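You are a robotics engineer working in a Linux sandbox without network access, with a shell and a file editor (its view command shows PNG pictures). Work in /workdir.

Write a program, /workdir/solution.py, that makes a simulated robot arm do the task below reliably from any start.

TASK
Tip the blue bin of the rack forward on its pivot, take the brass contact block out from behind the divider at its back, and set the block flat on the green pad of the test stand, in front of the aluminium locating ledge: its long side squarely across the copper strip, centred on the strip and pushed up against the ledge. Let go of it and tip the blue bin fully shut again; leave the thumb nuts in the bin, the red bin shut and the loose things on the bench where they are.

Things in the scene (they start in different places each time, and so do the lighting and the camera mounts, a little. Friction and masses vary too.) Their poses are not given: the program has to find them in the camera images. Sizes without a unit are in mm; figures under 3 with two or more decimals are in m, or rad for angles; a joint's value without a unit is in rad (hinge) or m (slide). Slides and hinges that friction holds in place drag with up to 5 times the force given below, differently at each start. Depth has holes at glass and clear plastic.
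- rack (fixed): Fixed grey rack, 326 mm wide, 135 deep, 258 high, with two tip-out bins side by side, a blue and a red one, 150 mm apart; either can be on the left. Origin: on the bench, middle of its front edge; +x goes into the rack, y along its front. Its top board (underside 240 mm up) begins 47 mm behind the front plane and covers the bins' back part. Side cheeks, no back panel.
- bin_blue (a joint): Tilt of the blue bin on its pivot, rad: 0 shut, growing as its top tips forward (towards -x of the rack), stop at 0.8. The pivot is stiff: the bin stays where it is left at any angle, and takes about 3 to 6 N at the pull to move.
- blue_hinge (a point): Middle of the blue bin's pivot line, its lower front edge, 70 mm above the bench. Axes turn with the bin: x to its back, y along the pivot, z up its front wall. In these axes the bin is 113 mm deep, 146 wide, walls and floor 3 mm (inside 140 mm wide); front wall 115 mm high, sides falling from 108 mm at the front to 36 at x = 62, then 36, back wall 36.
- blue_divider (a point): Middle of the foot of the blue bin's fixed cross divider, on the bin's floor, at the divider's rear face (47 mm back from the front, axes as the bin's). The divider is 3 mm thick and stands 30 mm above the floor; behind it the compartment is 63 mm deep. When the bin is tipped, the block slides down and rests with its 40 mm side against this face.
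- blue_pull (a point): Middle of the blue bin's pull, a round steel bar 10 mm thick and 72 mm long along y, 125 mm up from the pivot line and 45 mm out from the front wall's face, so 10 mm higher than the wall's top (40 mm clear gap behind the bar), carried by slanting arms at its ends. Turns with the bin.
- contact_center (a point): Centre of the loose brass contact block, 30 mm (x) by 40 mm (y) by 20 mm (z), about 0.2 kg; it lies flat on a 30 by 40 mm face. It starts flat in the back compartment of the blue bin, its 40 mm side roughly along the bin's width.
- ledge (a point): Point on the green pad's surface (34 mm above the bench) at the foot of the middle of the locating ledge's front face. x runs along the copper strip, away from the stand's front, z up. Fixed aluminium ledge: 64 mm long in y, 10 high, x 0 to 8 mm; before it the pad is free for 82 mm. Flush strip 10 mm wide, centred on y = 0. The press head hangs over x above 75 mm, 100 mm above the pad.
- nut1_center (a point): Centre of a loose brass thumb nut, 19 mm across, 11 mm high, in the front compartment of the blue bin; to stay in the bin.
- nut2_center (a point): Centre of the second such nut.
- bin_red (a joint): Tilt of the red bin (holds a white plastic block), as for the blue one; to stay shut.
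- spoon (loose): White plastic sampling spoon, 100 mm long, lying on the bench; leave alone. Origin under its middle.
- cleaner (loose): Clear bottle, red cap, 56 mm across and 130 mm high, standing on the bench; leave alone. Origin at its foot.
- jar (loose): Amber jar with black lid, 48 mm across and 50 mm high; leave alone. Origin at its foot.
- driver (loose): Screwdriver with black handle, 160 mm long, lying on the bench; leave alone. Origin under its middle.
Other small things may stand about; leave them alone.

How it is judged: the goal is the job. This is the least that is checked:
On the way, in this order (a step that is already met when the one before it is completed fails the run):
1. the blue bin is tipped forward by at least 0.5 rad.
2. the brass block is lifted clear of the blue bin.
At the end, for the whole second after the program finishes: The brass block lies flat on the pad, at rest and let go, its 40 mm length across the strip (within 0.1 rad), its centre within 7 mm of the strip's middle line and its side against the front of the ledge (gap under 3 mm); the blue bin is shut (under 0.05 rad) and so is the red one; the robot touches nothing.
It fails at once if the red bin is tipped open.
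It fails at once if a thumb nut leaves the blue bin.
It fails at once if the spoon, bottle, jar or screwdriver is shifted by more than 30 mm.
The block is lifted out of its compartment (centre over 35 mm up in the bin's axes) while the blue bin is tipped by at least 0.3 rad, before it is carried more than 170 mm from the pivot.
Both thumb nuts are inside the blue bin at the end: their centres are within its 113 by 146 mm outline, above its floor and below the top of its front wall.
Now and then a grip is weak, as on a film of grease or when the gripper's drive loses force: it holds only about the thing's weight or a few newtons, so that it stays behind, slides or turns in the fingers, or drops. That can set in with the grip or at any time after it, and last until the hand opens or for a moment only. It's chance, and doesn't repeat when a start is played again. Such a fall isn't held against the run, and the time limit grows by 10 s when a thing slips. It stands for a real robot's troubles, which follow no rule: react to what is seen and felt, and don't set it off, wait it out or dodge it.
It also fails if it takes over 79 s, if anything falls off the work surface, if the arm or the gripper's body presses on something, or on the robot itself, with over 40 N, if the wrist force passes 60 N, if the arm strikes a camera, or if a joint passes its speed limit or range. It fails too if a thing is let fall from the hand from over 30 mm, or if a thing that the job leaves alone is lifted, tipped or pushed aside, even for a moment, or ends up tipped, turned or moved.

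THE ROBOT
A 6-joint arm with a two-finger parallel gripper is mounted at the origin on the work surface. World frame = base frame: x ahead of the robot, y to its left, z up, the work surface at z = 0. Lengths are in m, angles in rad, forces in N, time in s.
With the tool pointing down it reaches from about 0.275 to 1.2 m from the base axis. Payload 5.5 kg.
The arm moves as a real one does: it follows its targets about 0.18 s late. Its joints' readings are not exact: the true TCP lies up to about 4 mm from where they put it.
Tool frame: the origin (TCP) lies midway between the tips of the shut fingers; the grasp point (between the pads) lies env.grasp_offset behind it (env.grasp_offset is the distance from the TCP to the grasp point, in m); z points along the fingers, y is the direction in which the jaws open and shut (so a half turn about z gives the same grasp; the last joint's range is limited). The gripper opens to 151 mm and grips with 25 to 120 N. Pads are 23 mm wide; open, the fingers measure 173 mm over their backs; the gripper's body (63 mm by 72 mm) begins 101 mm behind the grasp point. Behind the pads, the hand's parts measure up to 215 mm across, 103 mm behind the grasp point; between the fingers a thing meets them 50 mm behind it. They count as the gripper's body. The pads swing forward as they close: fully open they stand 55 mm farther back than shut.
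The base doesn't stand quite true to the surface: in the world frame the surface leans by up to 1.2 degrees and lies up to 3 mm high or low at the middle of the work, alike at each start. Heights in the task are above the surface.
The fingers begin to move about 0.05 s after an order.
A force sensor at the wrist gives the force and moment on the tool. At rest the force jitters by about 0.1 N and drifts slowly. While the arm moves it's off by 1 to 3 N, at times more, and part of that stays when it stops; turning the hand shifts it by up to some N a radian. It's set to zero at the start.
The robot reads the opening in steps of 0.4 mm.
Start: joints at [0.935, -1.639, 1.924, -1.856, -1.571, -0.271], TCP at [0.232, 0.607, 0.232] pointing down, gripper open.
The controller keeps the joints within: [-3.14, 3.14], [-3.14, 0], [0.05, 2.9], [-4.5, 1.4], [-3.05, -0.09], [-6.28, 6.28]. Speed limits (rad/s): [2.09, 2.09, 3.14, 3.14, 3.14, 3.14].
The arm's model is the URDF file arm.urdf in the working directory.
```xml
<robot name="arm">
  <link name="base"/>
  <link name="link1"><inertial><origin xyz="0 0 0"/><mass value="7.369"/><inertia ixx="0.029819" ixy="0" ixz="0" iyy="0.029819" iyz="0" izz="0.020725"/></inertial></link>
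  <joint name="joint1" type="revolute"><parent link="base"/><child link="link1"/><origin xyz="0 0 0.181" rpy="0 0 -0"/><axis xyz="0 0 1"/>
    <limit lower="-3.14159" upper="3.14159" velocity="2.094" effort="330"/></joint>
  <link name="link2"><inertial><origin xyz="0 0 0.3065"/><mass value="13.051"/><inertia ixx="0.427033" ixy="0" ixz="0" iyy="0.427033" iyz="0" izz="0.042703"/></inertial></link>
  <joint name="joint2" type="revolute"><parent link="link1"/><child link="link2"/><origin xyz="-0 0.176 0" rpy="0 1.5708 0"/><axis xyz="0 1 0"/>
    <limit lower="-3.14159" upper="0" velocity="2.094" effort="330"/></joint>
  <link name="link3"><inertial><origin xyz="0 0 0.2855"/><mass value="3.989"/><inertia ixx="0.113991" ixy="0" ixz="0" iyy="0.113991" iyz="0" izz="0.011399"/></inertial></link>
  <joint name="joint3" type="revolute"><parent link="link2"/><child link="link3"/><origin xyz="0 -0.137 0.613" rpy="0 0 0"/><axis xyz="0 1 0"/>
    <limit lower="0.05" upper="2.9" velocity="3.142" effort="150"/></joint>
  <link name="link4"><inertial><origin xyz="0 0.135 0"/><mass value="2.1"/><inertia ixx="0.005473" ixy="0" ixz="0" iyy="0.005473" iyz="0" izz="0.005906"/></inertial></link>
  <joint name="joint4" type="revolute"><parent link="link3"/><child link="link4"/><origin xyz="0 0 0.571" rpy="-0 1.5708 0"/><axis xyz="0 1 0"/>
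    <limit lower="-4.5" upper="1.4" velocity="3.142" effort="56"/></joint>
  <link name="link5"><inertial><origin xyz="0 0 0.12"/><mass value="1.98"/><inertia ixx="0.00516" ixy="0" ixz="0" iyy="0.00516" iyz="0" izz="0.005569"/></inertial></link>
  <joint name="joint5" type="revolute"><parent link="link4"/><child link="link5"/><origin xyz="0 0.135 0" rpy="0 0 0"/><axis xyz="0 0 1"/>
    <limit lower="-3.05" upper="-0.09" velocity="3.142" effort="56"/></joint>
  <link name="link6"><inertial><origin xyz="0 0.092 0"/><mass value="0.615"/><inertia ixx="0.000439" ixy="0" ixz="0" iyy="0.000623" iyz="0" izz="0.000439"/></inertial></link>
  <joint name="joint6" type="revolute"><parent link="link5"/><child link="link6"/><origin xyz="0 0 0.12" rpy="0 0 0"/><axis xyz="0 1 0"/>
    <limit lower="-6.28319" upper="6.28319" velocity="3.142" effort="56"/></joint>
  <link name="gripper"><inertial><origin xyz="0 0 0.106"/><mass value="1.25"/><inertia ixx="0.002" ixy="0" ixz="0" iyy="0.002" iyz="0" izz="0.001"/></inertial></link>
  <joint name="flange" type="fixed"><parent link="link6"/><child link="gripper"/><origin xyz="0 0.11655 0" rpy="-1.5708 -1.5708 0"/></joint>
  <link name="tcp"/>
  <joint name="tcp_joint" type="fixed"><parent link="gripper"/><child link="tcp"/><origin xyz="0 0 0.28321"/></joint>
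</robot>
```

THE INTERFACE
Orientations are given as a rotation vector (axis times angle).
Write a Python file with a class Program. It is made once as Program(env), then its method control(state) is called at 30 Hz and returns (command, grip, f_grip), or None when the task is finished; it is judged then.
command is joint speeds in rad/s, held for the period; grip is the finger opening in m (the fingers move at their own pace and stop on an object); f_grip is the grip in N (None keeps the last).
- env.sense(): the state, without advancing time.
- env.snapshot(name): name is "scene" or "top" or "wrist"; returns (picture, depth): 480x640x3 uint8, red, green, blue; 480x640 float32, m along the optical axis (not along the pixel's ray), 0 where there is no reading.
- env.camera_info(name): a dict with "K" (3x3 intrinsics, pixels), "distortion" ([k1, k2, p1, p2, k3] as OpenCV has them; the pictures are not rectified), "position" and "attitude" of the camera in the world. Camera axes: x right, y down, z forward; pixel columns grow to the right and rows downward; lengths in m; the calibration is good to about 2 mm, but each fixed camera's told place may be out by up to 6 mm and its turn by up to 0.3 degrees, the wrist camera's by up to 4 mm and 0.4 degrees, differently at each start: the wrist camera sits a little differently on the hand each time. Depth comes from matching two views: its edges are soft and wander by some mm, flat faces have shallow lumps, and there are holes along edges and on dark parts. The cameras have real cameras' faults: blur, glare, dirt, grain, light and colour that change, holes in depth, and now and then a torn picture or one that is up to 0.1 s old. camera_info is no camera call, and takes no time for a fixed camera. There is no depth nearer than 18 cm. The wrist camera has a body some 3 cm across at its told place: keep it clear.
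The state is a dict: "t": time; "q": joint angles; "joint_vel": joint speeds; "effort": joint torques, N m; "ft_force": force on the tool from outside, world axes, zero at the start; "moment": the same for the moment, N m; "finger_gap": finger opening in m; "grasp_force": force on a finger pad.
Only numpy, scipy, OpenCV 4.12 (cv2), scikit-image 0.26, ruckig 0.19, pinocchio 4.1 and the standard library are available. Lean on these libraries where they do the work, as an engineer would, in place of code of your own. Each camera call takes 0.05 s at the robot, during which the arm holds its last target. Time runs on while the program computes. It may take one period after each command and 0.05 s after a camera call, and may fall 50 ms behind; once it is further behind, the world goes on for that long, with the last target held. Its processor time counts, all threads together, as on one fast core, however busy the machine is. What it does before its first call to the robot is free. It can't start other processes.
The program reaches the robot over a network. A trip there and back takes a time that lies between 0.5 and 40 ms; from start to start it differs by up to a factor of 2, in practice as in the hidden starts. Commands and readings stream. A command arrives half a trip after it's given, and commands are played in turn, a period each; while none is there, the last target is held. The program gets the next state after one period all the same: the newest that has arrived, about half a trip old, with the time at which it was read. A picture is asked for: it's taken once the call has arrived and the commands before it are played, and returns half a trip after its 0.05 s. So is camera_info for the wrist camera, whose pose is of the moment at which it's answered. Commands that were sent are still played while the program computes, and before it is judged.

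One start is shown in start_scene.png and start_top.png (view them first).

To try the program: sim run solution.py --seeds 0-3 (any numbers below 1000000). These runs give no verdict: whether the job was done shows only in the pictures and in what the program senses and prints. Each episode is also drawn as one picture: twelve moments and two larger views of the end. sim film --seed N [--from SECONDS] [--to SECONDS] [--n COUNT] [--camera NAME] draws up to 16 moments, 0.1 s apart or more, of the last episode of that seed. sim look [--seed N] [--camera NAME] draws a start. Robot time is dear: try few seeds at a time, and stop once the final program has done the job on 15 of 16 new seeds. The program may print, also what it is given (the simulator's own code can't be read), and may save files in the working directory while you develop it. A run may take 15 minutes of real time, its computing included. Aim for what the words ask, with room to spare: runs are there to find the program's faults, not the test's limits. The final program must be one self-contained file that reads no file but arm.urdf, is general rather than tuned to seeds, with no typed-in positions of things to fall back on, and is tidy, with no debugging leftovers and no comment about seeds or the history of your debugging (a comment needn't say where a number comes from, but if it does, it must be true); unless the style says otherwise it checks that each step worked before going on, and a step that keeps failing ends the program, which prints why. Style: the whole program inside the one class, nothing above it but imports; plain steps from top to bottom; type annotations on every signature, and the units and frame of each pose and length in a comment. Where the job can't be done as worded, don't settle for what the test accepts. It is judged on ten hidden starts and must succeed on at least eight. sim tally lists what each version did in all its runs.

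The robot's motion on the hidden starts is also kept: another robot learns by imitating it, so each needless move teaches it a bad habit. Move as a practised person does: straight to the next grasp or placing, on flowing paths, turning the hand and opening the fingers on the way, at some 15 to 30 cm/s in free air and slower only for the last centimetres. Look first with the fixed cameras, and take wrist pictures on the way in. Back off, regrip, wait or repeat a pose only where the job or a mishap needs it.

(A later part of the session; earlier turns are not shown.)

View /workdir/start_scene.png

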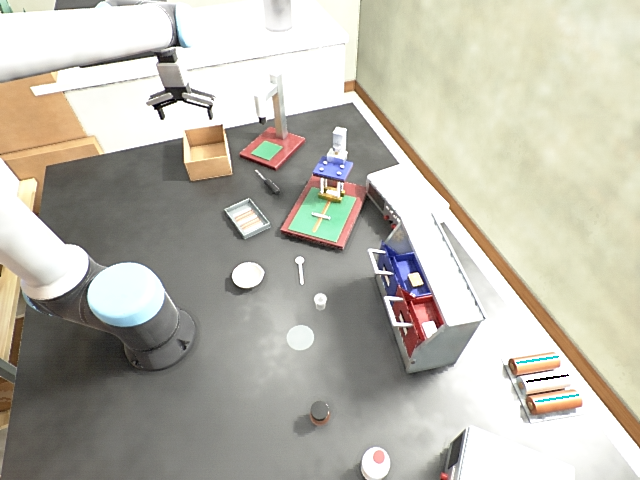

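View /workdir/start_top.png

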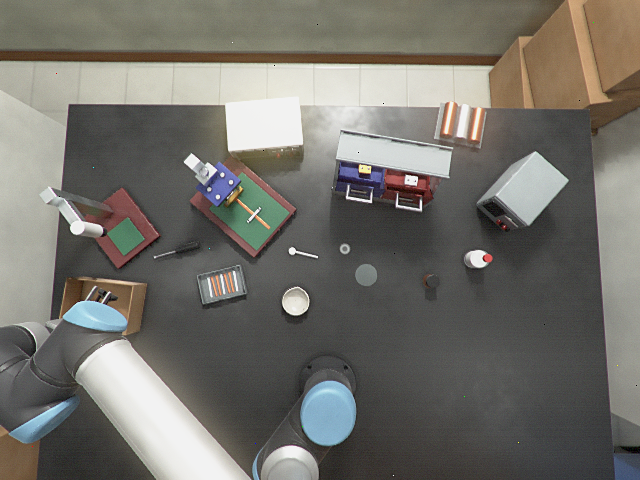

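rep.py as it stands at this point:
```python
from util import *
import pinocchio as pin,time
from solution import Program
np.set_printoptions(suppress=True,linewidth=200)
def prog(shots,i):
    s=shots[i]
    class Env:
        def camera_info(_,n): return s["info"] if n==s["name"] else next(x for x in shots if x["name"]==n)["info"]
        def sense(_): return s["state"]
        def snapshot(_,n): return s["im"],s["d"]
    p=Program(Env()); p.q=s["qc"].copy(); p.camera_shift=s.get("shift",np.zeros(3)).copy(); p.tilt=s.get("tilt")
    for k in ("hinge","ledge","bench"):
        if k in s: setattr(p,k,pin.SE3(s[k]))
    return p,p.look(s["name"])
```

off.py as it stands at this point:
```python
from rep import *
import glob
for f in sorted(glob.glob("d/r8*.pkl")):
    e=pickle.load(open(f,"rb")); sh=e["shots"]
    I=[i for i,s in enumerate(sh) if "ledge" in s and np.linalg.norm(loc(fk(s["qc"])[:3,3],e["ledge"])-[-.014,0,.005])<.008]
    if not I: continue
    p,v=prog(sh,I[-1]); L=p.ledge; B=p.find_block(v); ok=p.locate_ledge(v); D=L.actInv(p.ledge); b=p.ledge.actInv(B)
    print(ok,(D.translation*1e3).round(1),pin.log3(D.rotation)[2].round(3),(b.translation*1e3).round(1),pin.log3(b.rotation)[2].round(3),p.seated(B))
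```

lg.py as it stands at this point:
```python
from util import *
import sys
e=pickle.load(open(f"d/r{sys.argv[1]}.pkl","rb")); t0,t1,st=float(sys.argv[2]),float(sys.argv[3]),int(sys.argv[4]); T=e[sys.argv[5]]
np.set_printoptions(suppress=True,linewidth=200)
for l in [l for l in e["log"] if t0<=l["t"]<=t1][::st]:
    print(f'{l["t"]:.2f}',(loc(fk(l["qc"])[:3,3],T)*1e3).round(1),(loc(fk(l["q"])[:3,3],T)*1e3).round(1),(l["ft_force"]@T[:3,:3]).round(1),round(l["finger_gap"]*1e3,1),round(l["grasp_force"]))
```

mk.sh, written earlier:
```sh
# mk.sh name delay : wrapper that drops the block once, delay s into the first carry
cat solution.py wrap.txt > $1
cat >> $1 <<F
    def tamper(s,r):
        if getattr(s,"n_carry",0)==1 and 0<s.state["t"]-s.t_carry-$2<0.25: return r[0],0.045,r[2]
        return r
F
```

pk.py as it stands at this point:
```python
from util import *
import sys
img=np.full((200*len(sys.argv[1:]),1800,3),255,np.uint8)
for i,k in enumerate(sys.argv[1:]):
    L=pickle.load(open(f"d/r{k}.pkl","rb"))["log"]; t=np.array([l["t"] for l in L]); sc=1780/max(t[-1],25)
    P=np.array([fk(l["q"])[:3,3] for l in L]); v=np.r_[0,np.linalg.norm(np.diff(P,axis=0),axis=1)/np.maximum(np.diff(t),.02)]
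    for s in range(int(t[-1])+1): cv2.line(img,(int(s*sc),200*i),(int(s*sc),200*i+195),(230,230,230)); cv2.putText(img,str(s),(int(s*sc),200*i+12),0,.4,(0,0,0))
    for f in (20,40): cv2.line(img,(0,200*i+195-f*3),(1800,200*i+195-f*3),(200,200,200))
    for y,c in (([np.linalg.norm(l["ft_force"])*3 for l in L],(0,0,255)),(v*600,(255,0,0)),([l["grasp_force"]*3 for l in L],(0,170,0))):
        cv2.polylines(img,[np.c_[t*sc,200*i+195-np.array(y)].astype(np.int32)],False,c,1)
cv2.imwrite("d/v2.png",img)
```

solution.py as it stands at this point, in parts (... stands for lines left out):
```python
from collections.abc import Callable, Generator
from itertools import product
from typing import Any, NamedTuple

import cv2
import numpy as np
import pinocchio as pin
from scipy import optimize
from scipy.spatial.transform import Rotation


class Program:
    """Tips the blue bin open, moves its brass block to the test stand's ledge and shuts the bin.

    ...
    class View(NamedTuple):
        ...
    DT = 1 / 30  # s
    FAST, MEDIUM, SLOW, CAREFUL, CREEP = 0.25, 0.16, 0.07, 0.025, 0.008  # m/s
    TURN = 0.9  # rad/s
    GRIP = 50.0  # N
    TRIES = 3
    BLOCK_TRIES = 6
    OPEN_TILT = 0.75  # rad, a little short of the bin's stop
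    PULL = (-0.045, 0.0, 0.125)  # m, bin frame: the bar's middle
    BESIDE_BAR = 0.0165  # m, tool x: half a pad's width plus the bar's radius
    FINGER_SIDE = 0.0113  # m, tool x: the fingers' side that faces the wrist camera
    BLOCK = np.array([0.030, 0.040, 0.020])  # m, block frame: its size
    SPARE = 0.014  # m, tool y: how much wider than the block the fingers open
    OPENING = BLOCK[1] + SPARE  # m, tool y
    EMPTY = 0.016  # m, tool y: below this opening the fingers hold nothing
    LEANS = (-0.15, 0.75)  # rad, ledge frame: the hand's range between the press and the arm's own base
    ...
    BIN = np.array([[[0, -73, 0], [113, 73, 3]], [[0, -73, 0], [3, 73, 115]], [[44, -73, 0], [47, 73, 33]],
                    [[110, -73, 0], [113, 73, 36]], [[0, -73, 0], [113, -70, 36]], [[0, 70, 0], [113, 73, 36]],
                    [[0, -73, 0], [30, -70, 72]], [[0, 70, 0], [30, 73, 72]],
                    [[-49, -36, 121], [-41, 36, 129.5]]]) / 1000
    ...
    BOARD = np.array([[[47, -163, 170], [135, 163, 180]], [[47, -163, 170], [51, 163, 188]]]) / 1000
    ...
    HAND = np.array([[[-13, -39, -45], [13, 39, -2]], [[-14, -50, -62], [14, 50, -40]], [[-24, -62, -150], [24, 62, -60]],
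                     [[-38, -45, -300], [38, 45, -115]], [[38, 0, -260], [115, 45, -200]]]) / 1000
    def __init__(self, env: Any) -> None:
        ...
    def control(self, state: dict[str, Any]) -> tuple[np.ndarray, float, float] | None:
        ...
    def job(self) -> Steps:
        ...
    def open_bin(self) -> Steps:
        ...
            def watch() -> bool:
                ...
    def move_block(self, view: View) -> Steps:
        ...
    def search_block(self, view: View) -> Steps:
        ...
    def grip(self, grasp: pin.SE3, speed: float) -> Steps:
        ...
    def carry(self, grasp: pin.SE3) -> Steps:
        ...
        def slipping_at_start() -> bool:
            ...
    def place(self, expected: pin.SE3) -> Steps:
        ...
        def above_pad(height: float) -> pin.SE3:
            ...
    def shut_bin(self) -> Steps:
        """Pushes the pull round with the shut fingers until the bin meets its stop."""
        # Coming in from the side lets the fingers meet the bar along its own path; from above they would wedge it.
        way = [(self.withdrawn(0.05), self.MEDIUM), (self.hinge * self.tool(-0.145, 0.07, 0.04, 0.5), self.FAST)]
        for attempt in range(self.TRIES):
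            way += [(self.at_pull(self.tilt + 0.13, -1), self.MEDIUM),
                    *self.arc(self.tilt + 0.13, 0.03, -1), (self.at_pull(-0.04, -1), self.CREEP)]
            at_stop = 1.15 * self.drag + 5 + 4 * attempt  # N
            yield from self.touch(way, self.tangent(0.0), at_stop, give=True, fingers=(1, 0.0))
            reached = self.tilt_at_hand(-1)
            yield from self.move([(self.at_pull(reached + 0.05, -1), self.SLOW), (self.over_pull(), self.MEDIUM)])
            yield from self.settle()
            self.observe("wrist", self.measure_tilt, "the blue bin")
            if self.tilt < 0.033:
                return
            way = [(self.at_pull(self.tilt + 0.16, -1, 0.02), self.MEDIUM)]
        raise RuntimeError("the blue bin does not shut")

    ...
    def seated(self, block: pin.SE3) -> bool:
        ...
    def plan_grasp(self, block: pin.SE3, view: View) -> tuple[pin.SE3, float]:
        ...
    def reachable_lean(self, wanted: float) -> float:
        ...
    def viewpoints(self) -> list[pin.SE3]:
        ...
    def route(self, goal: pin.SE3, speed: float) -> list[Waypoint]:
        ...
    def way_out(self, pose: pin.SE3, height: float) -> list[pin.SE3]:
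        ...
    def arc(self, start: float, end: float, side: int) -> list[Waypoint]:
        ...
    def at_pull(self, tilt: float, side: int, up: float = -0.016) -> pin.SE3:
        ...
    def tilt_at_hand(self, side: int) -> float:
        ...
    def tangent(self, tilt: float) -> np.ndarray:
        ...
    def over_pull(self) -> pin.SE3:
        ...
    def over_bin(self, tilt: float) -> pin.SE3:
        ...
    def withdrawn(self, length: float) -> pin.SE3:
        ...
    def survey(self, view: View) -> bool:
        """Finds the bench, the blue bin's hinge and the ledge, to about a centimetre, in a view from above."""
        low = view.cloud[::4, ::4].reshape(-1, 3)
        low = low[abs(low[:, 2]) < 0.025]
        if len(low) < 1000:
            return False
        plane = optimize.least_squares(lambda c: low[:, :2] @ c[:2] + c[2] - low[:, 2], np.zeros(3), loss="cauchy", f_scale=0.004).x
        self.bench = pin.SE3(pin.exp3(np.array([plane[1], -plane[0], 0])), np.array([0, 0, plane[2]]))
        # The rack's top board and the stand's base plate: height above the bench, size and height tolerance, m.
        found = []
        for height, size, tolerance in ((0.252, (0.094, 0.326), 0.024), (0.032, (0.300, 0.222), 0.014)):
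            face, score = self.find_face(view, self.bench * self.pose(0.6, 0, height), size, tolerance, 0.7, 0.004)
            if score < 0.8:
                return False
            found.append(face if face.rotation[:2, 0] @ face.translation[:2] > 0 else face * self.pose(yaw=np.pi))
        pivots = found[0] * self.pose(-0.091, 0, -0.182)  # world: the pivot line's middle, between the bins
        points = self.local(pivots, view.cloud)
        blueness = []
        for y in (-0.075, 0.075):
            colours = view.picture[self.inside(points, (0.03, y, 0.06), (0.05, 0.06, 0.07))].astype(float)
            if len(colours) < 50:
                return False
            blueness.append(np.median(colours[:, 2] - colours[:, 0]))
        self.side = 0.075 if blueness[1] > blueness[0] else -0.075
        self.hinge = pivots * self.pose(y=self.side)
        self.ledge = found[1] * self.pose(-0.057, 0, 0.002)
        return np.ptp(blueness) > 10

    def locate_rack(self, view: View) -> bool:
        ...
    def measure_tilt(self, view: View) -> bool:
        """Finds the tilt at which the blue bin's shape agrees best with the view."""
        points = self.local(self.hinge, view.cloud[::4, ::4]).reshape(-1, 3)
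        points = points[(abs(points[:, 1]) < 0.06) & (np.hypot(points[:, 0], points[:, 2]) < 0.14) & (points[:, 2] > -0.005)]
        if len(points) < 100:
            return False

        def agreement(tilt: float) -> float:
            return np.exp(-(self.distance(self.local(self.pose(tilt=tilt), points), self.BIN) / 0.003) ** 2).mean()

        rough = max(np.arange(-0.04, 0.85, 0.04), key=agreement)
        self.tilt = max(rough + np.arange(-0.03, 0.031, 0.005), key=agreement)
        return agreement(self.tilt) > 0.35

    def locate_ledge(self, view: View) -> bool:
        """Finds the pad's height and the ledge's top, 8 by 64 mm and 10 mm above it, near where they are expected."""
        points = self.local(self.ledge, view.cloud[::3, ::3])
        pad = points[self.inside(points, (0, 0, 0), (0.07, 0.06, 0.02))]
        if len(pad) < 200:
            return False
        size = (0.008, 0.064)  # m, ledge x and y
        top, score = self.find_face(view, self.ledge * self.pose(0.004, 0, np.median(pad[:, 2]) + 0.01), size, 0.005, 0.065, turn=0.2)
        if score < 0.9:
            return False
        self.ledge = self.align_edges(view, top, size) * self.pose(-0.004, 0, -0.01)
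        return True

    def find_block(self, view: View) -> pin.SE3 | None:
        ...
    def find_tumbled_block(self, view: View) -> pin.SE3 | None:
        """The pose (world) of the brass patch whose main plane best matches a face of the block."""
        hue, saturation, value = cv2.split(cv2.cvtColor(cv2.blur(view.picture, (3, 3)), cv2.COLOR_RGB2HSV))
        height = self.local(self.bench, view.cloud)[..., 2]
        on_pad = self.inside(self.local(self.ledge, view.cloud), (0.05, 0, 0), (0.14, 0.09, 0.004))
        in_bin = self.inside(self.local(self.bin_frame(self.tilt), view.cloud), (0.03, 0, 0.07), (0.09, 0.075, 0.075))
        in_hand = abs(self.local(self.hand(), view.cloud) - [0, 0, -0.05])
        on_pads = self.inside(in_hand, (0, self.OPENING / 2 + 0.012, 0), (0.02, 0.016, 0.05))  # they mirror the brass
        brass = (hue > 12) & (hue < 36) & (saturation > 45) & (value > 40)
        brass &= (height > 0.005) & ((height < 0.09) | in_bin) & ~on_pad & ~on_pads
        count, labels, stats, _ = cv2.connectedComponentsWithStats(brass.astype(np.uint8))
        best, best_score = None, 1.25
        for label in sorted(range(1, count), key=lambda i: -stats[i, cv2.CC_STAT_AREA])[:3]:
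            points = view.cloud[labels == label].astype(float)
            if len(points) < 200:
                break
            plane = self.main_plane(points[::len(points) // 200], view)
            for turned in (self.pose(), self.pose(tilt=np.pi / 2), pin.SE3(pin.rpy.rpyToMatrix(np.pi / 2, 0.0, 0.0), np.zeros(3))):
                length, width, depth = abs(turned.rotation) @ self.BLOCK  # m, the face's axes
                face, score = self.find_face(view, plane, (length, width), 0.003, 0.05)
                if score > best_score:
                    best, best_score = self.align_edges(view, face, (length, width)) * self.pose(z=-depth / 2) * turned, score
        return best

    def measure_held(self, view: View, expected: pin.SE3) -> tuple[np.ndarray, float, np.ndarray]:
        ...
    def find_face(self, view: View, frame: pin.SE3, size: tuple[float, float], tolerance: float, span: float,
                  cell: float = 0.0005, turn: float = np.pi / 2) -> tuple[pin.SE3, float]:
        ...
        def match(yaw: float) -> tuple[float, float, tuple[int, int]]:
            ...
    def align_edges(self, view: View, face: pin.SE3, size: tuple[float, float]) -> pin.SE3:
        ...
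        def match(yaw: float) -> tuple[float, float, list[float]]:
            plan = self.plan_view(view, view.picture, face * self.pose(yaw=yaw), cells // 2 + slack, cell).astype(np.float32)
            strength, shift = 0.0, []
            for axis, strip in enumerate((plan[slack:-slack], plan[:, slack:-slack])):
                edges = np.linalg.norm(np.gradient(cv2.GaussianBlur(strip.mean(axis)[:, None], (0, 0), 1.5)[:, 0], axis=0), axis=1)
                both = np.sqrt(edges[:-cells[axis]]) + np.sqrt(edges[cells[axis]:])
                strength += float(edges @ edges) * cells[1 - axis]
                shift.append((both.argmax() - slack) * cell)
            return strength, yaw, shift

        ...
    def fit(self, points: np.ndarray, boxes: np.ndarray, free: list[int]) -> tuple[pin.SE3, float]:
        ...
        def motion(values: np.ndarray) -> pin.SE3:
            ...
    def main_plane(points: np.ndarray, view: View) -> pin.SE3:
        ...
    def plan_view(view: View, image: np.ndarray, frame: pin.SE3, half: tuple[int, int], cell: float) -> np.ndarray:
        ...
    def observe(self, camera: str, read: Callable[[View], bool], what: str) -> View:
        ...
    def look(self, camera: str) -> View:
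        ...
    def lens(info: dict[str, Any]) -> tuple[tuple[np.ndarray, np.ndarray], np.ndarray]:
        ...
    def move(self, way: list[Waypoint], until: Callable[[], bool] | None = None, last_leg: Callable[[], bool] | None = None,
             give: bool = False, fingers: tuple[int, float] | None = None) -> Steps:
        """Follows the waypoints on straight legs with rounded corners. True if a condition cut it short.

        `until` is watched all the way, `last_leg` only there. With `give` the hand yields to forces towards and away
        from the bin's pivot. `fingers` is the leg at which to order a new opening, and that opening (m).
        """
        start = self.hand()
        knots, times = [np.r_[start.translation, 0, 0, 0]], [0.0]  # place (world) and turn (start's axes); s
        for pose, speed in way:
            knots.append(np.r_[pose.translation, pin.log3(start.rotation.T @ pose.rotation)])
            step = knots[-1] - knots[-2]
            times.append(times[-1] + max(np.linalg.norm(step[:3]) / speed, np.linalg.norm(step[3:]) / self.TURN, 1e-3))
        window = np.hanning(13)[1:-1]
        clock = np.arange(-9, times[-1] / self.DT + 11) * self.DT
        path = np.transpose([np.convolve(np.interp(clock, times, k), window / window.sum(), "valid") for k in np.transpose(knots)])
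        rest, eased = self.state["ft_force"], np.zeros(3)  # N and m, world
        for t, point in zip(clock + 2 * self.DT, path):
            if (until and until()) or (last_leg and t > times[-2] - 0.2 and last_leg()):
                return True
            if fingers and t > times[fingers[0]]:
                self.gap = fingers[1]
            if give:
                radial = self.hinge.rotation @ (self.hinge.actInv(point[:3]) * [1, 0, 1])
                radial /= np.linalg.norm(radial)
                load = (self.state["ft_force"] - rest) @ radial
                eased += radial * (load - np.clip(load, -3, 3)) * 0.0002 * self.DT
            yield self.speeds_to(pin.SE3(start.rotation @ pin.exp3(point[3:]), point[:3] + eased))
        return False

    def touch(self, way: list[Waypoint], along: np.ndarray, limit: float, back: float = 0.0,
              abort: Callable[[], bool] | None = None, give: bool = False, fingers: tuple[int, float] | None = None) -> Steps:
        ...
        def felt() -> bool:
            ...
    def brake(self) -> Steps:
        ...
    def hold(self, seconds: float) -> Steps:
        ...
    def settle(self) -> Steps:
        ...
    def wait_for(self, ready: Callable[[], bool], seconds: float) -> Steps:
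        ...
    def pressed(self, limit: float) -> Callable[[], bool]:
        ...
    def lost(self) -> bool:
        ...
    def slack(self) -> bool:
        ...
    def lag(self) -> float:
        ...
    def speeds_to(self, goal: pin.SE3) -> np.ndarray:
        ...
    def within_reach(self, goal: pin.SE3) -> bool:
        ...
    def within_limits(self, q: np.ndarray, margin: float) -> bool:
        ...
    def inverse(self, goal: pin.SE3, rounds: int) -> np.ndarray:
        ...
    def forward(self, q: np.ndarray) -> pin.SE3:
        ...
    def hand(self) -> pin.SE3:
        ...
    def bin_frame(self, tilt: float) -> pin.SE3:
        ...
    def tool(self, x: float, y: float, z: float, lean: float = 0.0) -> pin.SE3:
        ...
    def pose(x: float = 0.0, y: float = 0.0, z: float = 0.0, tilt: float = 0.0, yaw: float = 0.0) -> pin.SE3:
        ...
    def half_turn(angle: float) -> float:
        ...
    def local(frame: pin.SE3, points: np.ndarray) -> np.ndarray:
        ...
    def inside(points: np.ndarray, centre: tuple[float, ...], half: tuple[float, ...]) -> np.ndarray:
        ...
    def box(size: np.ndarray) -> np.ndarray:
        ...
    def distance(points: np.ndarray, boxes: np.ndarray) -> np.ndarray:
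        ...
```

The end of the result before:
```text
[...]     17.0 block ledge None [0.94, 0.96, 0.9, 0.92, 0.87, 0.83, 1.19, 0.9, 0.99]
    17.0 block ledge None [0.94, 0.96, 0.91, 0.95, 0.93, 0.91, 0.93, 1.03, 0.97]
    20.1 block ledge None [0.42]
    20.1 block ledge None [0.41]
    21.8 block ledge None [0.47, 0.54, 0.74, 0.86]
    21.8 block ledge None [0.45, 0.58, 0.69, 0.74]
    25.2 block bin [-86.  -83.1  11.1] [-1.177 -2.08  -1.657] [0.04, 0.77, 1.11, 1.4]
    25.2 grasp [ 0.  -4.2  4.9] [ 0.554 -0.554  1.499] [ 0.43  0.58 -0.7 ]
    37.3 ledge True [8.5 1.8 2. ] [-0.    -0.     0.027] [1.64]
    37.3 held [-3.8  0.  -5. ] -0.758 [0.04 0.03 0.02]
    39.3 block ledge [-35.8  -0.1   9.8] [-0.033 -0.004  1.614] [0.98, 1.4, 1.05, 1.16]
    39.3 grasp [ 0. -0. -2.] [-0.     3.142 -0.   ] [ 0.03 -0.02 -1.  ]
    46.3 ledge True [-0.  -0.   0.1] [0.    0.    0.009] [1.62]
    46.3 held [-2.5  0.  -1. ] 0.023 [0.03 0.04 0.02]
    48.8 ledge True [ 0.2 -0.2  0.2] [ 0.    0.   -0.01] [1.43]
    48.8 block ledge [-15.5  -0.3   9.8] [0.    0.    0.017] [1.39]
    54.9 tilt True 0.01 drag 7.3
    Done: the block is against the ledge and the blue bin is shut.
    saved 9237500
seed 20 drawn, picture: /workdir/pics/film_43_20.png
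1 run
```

```bash
cd /workdir; cat > off.py <<'E'
from rep import *
import glob
def tilt2(p,v,w):
    P=p.local(p.hinge,v.cloud[::2,::2]).reshape(-1,3); P=P[p.inside(P,(-.045,0,.125),(.02,.028,.015))]
    return np.median(P[:,0]) if len(P)>10 else np.nan
for f in sorted(glob.glob("d/r[89]*.pkl")):
    e=pickle.load(open(f,"rb")); sh=e["shots"]
    if np.linalg.norm(loc(fk(sh[-1]["qc"])[:3,3],e["hinge"])-[-.07,0,.17])>.005: continue
    sh[1]["hinge"]=e["hinge"]; sh[1]["shift"]=sh[2]["shift"]; r=[]
    for i in (1,len(sh)-1):
        p,v=prog(sh,i); p.measure_tilt(v); r+=[round(p.tilt,3),round(-(tilt2(p,v,0)+.045)/.125,3)]
    print(f,*r)
E
python3 off.py; python3 lg.py 9137201 19 21 2 hinge
```

```text
d/r8502704.pkl 0.0 0.003 0.01 0.005
d/r8503755.pkl 0.01 0.008 0.015 0.007
d/r8504116.pkl 0.025 0.008 0.005 0.011
d/r8505786.pkl 0.01 0.0 0.015 -0.002
d/r8525547.pkl 0.005 0.008 0.02 0.003
d/r8532132.pkl 0.015 0.005 0.015 0.014
d/r8676330.pkl 0.005 -0.003 0.01 0.007
d/r8715786.pkl 0.025 0.004 0.01 0.004
d/r8721986.pkl 0.01 -0.0 0.01 0.006
d/r8832927.pkl 0.025 0.002 0.01 0.005
d/r8870382.pkl 0.015 0.007 0.035 0.005
d/r8881864.pkl 0.005 0.0 0.005 0.006
d/r8911461.pkl 0.005 0.005 0.005 0.003
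d/r8926961.pkl 0.01 0.004 0.005 0.003
d/r9112133.pkl 0.005 0.007 0.005 0.0
d/r9137201.pkl 0.005 0.005 0.025 0.006
d/r9175621.pkl 0.005 0.003 0.005 0.005
d/r9237500.pkl 0.005 0.009 0.01 0.004
19.02 [-83.9  -0.   89.2] [-93.5   0.1  80.3] [-10.6  -1.4   1.8] 0.0 5
19.08 [-80.2  -0.   92. ] [-90.1   0.1  83.5] [-10.1  -0.9   2.1] 0.0 4
19.15 [-76.3  -0.   94.6] [-86.5   0.1  86.6] [-9.9 -1.1  2.8] 0.0 4
19.22 [-72.4  -0.   97.1] [-82.8   0.1  89.5] [-10.   -1.9   3.2] 0.0 4
19.28 [-68.4  -0.   99.4] [-79.    0.1  92.3] [-10.2  -1.2   3.7] 0.0 4
19.35 [-64.6  -0.  101.5] [-75.1   0.1  95. ] [-9.9 -0.7  4.3] 0.0 4
19.42 [-61.6  -0.  103. ] [-71.2   0.   97.4] [-9.  -1.1  4.5] 0.0 4
19.48 [-59.8  -0.  104. ] [-67.5   0.   99.6] [-7.8 -0.8  3.5] 0.0 4
19.55 [-58.9  -0.  104.4] [-64.4   0.  101.3] [-8.1 -0.8  3.2] 0.0 4
19.62 [-58.4  -0.  104.6] [-62.2   0.  102.5] [-7.4 -0.9  2.9] 0.0 4
19.68 [-57.9  -0.  104.9] [-60.8   0.  103.2] [-7.5 -1.   2.9] 0.0 4
19.75 [-57.5  -0.  105.1] [-59.8   0.  103.7] [-7.6 -1.1  2.3] 0.0 4
19.82 [-57.   -0.  105.3] [-59.    0.  104.1] [-7.7 -1.3  3.1] 0.0 4
19.88 [-56.5  -0.  105.6] [-58.4   0.  104.4] [-7.9 -1.2  2.5] 0.0 4
19.95 [-56.   -0.  105.8] [-57.9   0.  104.7] [-7.7 -1.2  2.7] 0.0 4
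20.02 [-55.5  -0.  106. ] [-57.4   0.  104.9] [-7.4 -1.1  2.7] 0.0 3
20.08 [-55.1  -0.  106.3] [-56.9   0.  105.1] [-7.6 -1.   2.1] 0.0 3
20.15 [-54.6  -0.  106.5] [-56.4   0.  105.3] [-7.4 -1.2  2.1] 0.0 3
20.22 [-54.1  -0.  106.7] [-56.1   0.  105.5] [-11.6  -1.3   3.3] 0.0 5
20.28 [-53.6  -0.  107. ] [-55.9   0.  105.4] [-18.3  -1.6   6.7] 0.0 8
20.35 [-54.7   0.  106.7] [-55.7   0.  105.5] [-24.5  -1.9   9.5] 0.0 10
20.42 [-56.1   0.  106.2] [-55.8   0.  105.5] [-22.4  -1.7   8.9] 0.0 10
20.48 [-56.1   0.  106.2] [-56.1   0.  105.5] [-12.1  -1.6   3.5] 0.0 6
20.55 [-56.1   0.  106.2] [-56.2   0.  105.6] [-5.3 -1.2 -0.1] 0.0 3
20.62 [-56.4   0.  105.9] [-56.3   0.  105.6] [-2.2 -1.2 -1.6] 0.0 2
20.68 [-57.5  -0.  105.4] [-56.4   0.  105.6] [-0.2 -0.8 -1.7] -0.0 1
20.75 [-59.3   0.  106.4] [-56.6  -0.  105.7] [ 1.1 -0.8  0.5] 0.0 0
20.82 [-61.3   0.  110.9] [-57.4  -0.  106. ] [ 1.2 -0.8  0.4] 0.0 0
20.88 [-63.1   0.  119. ] [-59.   -0.  107.2] [ 0.6 -0.7 -0.3] 0.0 0
20.95 [-64.6   0.  129.2] [-60.7   0.  110.8] [ 0.6 -0.8 -0.5] 0.0 0
```

```bash
cd /workdir; python3 - <<'E'
s=open("solution.py").read()
def R(a,b):
    global s
    assert s.count(a)==1,a
    s=s.replace(a,b)
R("""        self.tilt = max(rough + np.arange(-0.03, 0.031, 0.005), key=agreement)
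        return agreement(self.tilt) > 0.35
""","""        tilt = max(rough + np.arange(-0.03, 0.031, 0.005), key=agreement)
        if agreement(tilt) < 0.35:
            return False
        bar = self.local(self.bin_frame(tilt), view.cloud[::2, ::2])
        bar = bar[self.inside(bar, self.PULL, (0.015, 0.028, 0.015))]
        self.tilt = tilt + ((self.PULL[0] - np.median(bar[:, 0])) / self.PULL[2] if len(bar) > 40 else 0.0)
        return True
""")
R("agrees best with the view.\"\"\"","agrees best with the view, refined by the bar if it shows.\"\"\"")
R("self.tilt < 0.033","self.tilt < 0.03")
R("""low[:, 2], np.zeros(3), loss="cauchy", f_scale=0.004).x""","""low[:, 2], np.zeros(3),
                                       loss="cauchy", f_scale=0.004).x""")
R("""        top, score = self.find_face(view, self.ledge * self.pose(0.004, 0, np.median(pad[:, 2]) + 0.01), size, 0.005, 0.065, turn=0.2)
""","""        expected = self.ledge * self.pose(0.004, 0, np.median(pad[:, 2]) + 0.01)
        top, score = self.find_face(view, expected, size, 0.005, 0.065, turn=0.2)
""")
R("""            for turned in (self.pose(), self.pose(tilt=np.pi / 2), pin.SE3(pin.rpy.rpyToMatrix(np.pi / 2, 0.0, 0.0), np.zeros(3))):
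""","""            for turned in (self.pose(), on_side, on_end):
""")
R("""        best, best_score = None, 1.25
""","""        on_side, on_end = self.pose(tilt=np.pi / 2), pin.SE3(pin.rpy.rpyToMatrix(np.pi / 2, 0.0, 0.0), np.zeros(3))
        best, best_score = None, 1.25
""")
R("""                edges = np.linalg.norm(np.gradient(cv2.GaussianBlur(strip.mean(axis)[:, None], (0, 0), 1.5)[:, 0], axis=0), axis=1)
""","""                profile = ndimage.gaussian_filter1d(strip.mean(axis), 1.5, axis=0, order=1)
                edges = np.linalg.norm(profile, axis=1)
""")
R("from scipy import optimize","from scipy import ndimage, optimize")
R("""        window = np.hanning(13)[1:-1]
""","""        window = np.hanning(13)[1:-1]
        window /= window.sum()
""")
R("window / window.sum(), \"valid\")","window, \"valid\")")
open("solution.py","w").write(s)
E
cat > off2.py <<'E'
from rep import *
for k in (9137201,9112133,8505786):
    sh=pickle.load(open(f"d/r{k}.pkl","rb"))["shots"]
    for i in (2,5):
        p,v=prog(sh,i); print(p.measure_tilt(v),round(p.tilt,3))
    p,v=prog(sh,4); B=p.find_block(v); print(p.ledge.actInv(B.translation),p.seated(B))
E
python3 off2.py && sim run solution.py --seeds 100-107
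```

```text
True 0.74
True 0.005
[-0.015       0.00025     0.01016861] True
True 0.73
True -0.0
[-0.01523447  0.00047623  0.00959417] True
True 0.75
True -0.003
[-0.01523804  0.00049368  0.00964424] True
seed 100: ran (23.42 s, 0.52 s of it while the program computed)
  peaks (forces smoothed over 0.04 s; joint_speed as a share of its limit): {'wrist_N': 22.73, 'joint_speed': 0.37}
  printed:
    Done: the block is against the ledge and the blue bin is shut.
seed 101: ran (24.72 s, 0.52 s of it while the program computed)
  peaks (forces smoothed over 0.04 s; joint_speed as a share of its limit): {'wrist_N': 26.48, 'joint_speed': 0.39}
  printed:
    Done: the block is against the ledge and the blue bin is shut.
seed 102: ran (24.77 s, 0.62 s of it while the program computed)
  peaks (forces smoothed over 0.04 s; joint_speed as a share of its limit): {'wrist_N': 25.32, 'joint_speed': 0.48}
  printed:
    Done: the block is against the ledge and the blue bin is shut.
seed 103: ran (24.93 s, 0.5 s of it while the program computed)
  peaks (forces smoothed over 0.04 s; joint_speed as a share of its limit): {'wrist_N': 23.41, 'joint_speed': 0.41}
  printed:
    Done: the block is against the ledge and the blue bin is shut.
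seed 104: ran (23.53 s, 0.44 s of it while the program computed)
  peaks (forces smoothed over 0.04 s; joint_speed as a share of its limit): {'wrist_N': 19.92, 'joint_speed': 0.38}
  printed:
    Done: the block is against the ledge and the blue bin is shut.
seed 105: ran (23.71 s, 0.43 s of it while the program computed)
  peaks (forces smoothed over 0.04 s; joint_speed as a share of its limit): {'wrist_N': 20.01, 'joint_speed': 0.45}
  printed:
    Done: the block is against the ledge and the blue bin is shut.
seed 106: ran (23.97 s, 0.45 s of it while the program computed)
  peaks (forces smoothed over 0.04 s; joint_speed as a share of its limit): {'wrist_N': 22.72, 'joint_speed': 0.33}
  printed:
    Done: the block is against the ledge and the blue bin is shut.
seed 107: ran (24.27 s, 0.46 s of it while the program computed)
  peaks (forces smoothed over 0.04 s; joint_speed as a share of its limit): {'wrist_N': 20.06, 'joint_speed': 0.43}
  printed:
    Done: the block is against the ledge and the blue bin is shut.
seed 100 drawn, picture: /workdir/pics/film_51_100.png
seed 101 drawn, picture: /workdir/pics/film_51_101.png
seed 102 drawn, picture: /workdir/pics/film_51_102.png
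seed 103 drawn, picture: /workdir/pics/film_51_103.png
seed 104 drawn, picture: /workdir/pics/film_51_104.png
seed 105 drawn, picture: /workdir/pics/film_51_105.png
seed 106 drawn, picture: /workdir/pics/film_51_106.png
seed 107 drawn, picture: /workdir/pics/film_51_107.png
8 run
```

```bash
cd /workdir; sim run solution.py --seeds 108-115 | grep -v -e drawn -e printed; sim tally | tail -8; cat > m2.py <<'E'
import cv2,glob,numpy as np
T=[]
for s in range(100,116):
    im=cv2.imread(glob.glob(f"pics/film_*_{s}.png")[-1]); top=im[675:,600:]; w=im[675:,:600]
    a=cv2.resize(top[120:260,170:430],None,fx=1.85,fy=1.85,interpolation=cv2.INTER_CUBIC)[:258,:480]; b=cv2.resize(w[20:240,100:580],(480,220))
    t=np.vstack([a,b]); cv2.putText(t,str(s),(4,20),0,.7,(0,255,255),2); T.append(t)
for h in (0,1): cv2.imwrite(f"d/f{h}.png",np.vstack([np.hstack(T[8*h+i:8*h+i+4]) for i in (0,4)]))
E
python3 m2.py
```

View /workdir/d/f0.png

View /workdir/d/f1.png

```text
seed 108: ran (24.57 s, 0.5 s of it while the program computed)
  peaks (forces smoothed over 0.04 s; joint_speed as a share of its limit): {'wrist_N': 21.82, 'joint_speed': 0.41}
    Done: the block is against the ledge and the blue bin is shut.
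seed 109: ran (25.47 s, 0.57 s of it while the program computed)
  peaks (forces smoothed over 0.04 s; joint_speed as a share of its limit): {'wrist_N': 25.21, 'joint_speed': 0.35}
    Done: the block is against the ledge and the blue bin is shut.
seed 110: ran (23.97 s, 0.57 s of it while the program computed)
  peaks (forces smoothed over 0.04 s; joint_speed as a share of its limit): {'wrist_N': 24.58, 'joint_speed': 0.35}
    Done: the block is against the ledge and the blue bin is shut.
seed 111: ran (23.96 s, 0.52 s of it while the program computed)
  peaks (forces smoothed over 0.04 s; joint_speed as a share of its limit): {'wrist_N': 24.8, 'joint_speed': 0.37}
    Done: the block is against the ledge and the blue bin is shut.
seed 112: ran (23.04 s, 0.47 s of it while the program computed)
  peaks (forces smoothed over 0.04 s; joint_speed as a share of its limit): {'wrist_N': 21.76, 'joint_speed': 0.38}
    Done: the block is against the ledge and the blue bin is shut.
seed 113: ran (25.31 s, 0.47 s of it while the program computed)
  peaks (forces smoothed over 0.04 s; joint_speed as a share of its limit): {'wrist_N': 24.2, 'joint_speed': 0.44}
    Done: the block is against the ledge and the blue bin is shut.
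seed 114: ran (24.13 s, 0.43 s of it while the program computed)
  peaks (forces smoothed over 0.04 s; joint_speed as a share of its limit): {'wrist_N': 22.37, 'joint_speed': 0.34}
    Done: the block is against the ledge and the blue bin is shut.
seed 115: ran (24.5 s, 0.47 s of it while the program computed)
  peaks (forces smoothed over 0.04 s; joint_speed as a share of its limit): {'wrist_N': 25.44, 'joint_speed': 0.43}
    Done: the block is against the ledge and the blue bin is shut.
8 run
version 7, dropB.py: 2 runs, on seeds 12-13; peak wrist force 26 N, highest fall 163 mm, largest shift of a thing to be left alone 0 mm
version 8, dropA.py: 1 runs, on seeds 11; peak wrist force 23 N, highest fall 37 mm, largest shift of a thing to be left alone 0 mm
version 9, dropB.py: 2 runs, on seeds 14-15; peak wrist force 39 N, highest fall 9 mm, largest shift of a thing to be left alone 0 mm
version 10, dropC.py: 2 runs, on seeds 16-17; peak wrist force 22 N, highest fall 53 mm, largest shift of a thing to be left alone 0 mm
version 11, dropD.py: 2 runs, on seeds 18-19; peak wrist force 16 N, highest fall 87 mm, largest shift of a thing to be left alone 0 mm
version 12, dev.py: 2 runs, on seeds 15,19; peak wrist force 26 N, highest fall 0 mm, largest shift of a thing to be left alone 0 mm
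version 13, dropD.py: 2 runs, on seeds 18,20; peak wrist force 24 N, highest fall 96 mm, largest shift of a thing to be left alone 0 mm
version 14, solution.py as it stands: 16 runs, on seeds 100-115; peak wrist force 26 N, highest fall 0 mm, largest shift of a thing to be left alone 0 mm
```

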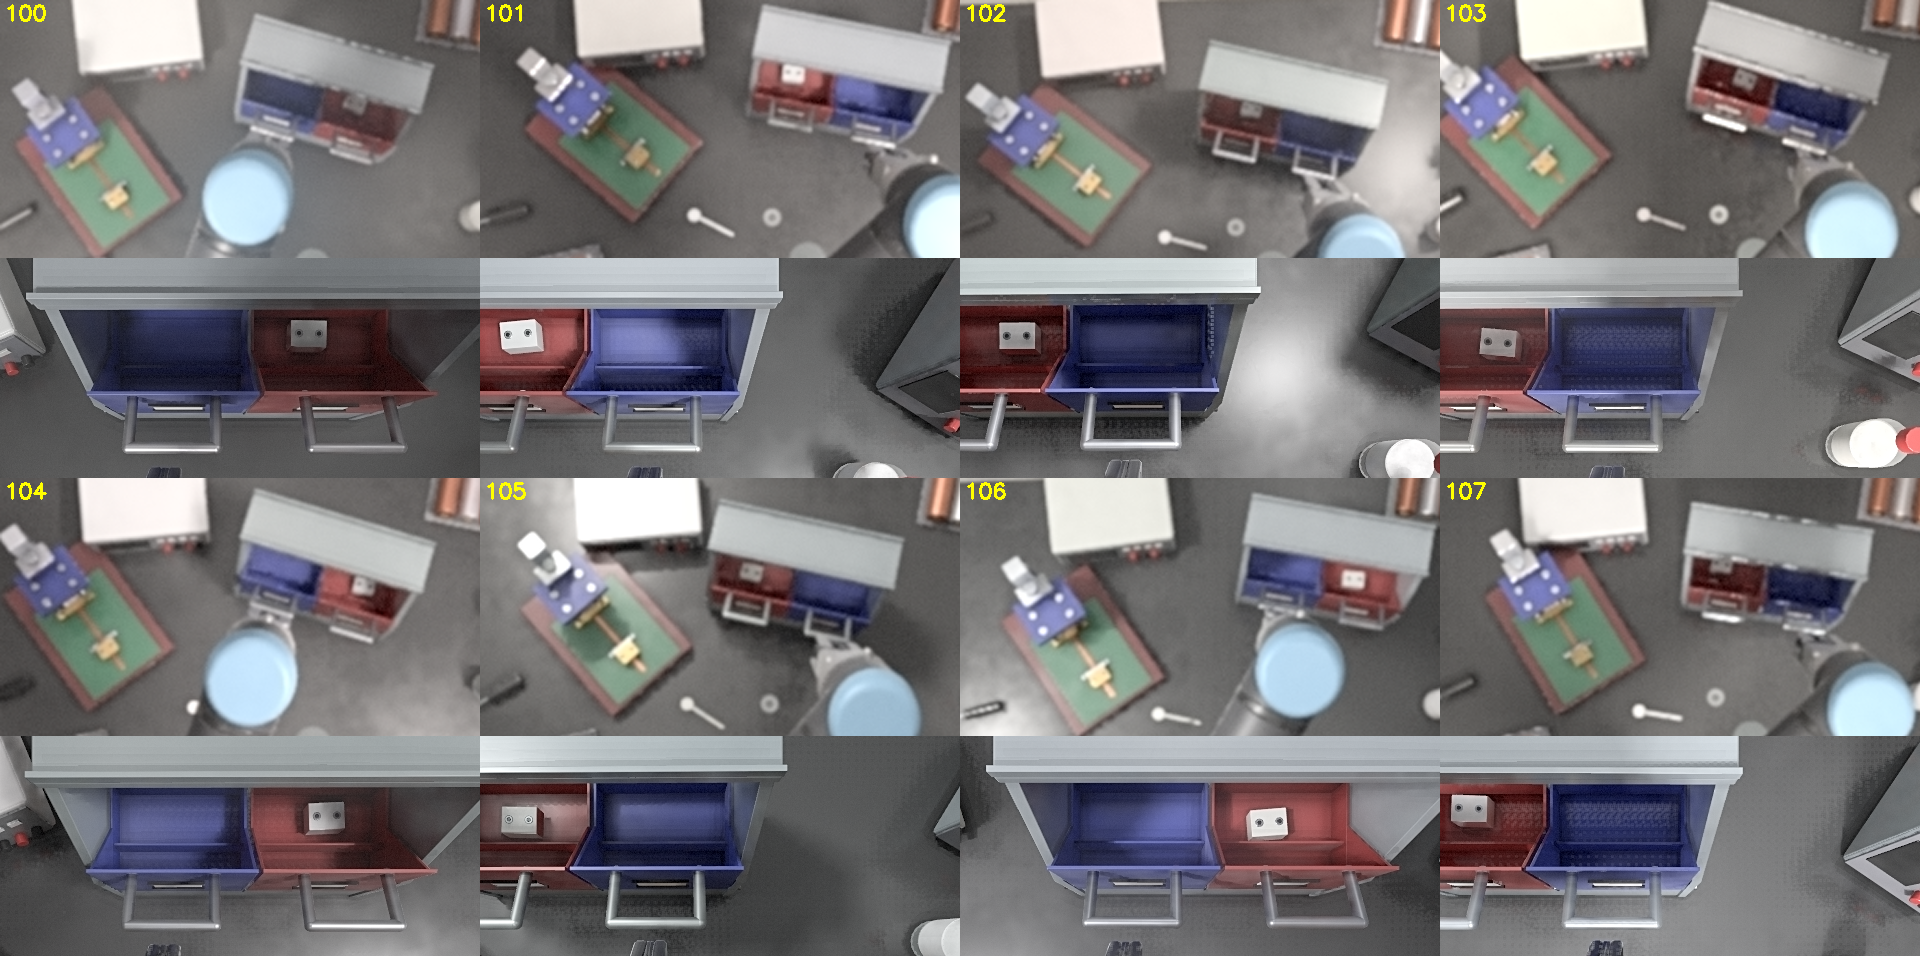

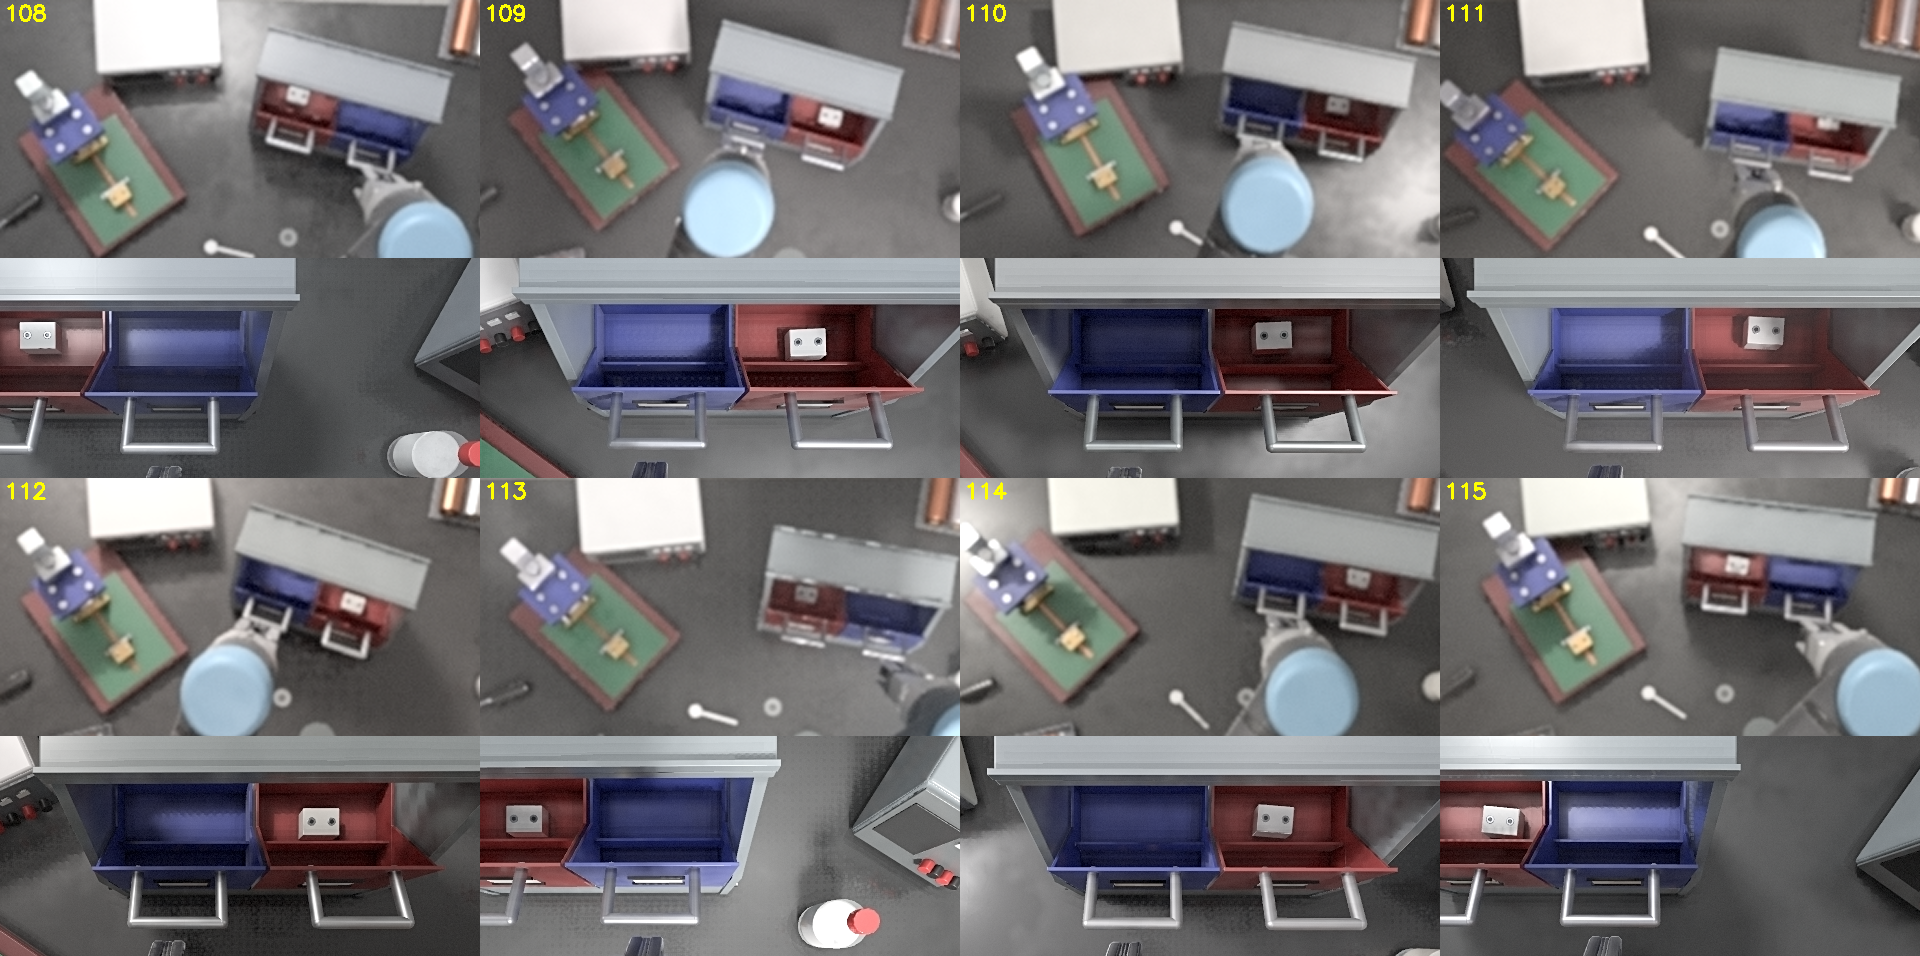

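```bash
cd /workdir; sim film --seed 109 --from 19.5 --to 24.5 --n 12 --camera wrist; python3 - <<'E'
import ast
t=ast.parse(open("solution.py").read())
print([type(n).__name__ for n in t.body])
print([f.name for f in ast.walk(t) if isinstance(f,ast.FunctionDef) and (f.returns is None or any(a.annotation is None and a.arg!="self" for a in f.args.args))])
E
grep -n -i -e seed -e print solution.py; ls -t pics | head -1; cp pics/$(ls -t pics | head -1) d/v.png; mkdir -p scratch; mv c.py v.py ex.py grab.py mont.py m2.py off*.py pk.py lg.py sh.py rep.py ik.py util.py dev.py drop?.py mk.sh wrap.txt scratch/; ls
```

View /workdir/d/v.png

```text
picture: /workdir/pics/part_0_109.png
['ImportFrom', 'ImportFrom', 'ImportFrom', 'Import', 'Import', 'Import', 'ImportFrom', 'ImportFrom', 'ClassDef']
[]
85:            print(f"Stopped: {trouble}.")
100:        print("Done: the block is against the ledge and the blue bin is shut.")
part_0_109.png
arm.urdf
d
pics
scratch
solution.py
start_scene.png
start_top.png
```

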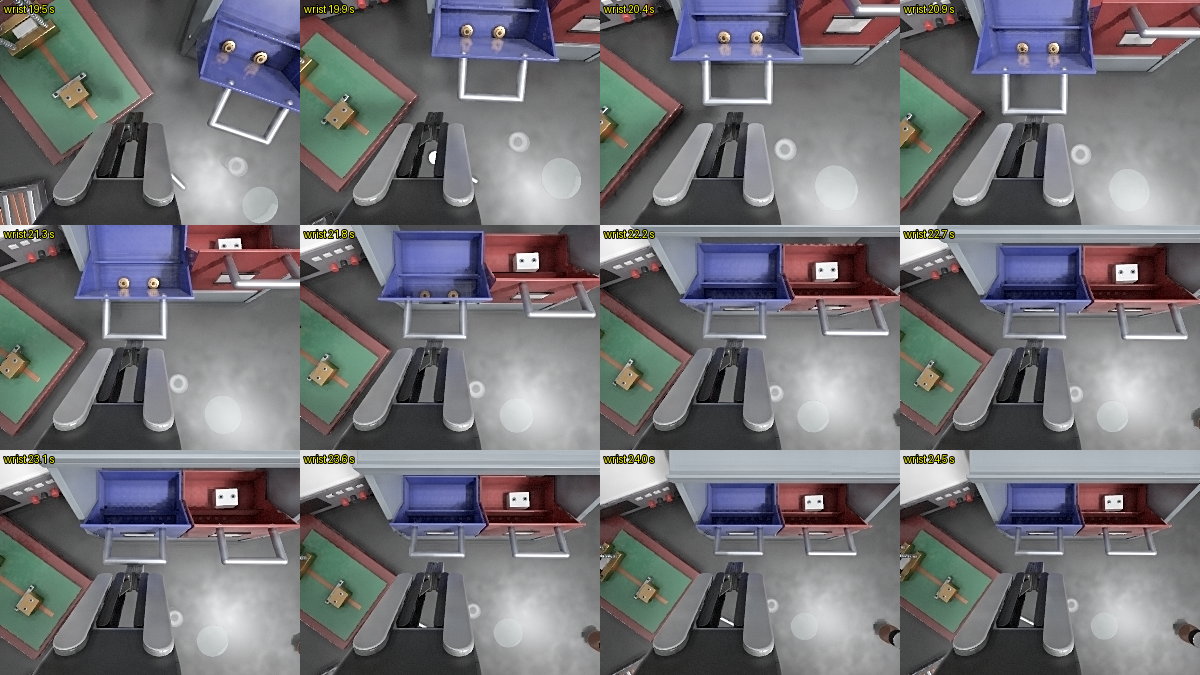

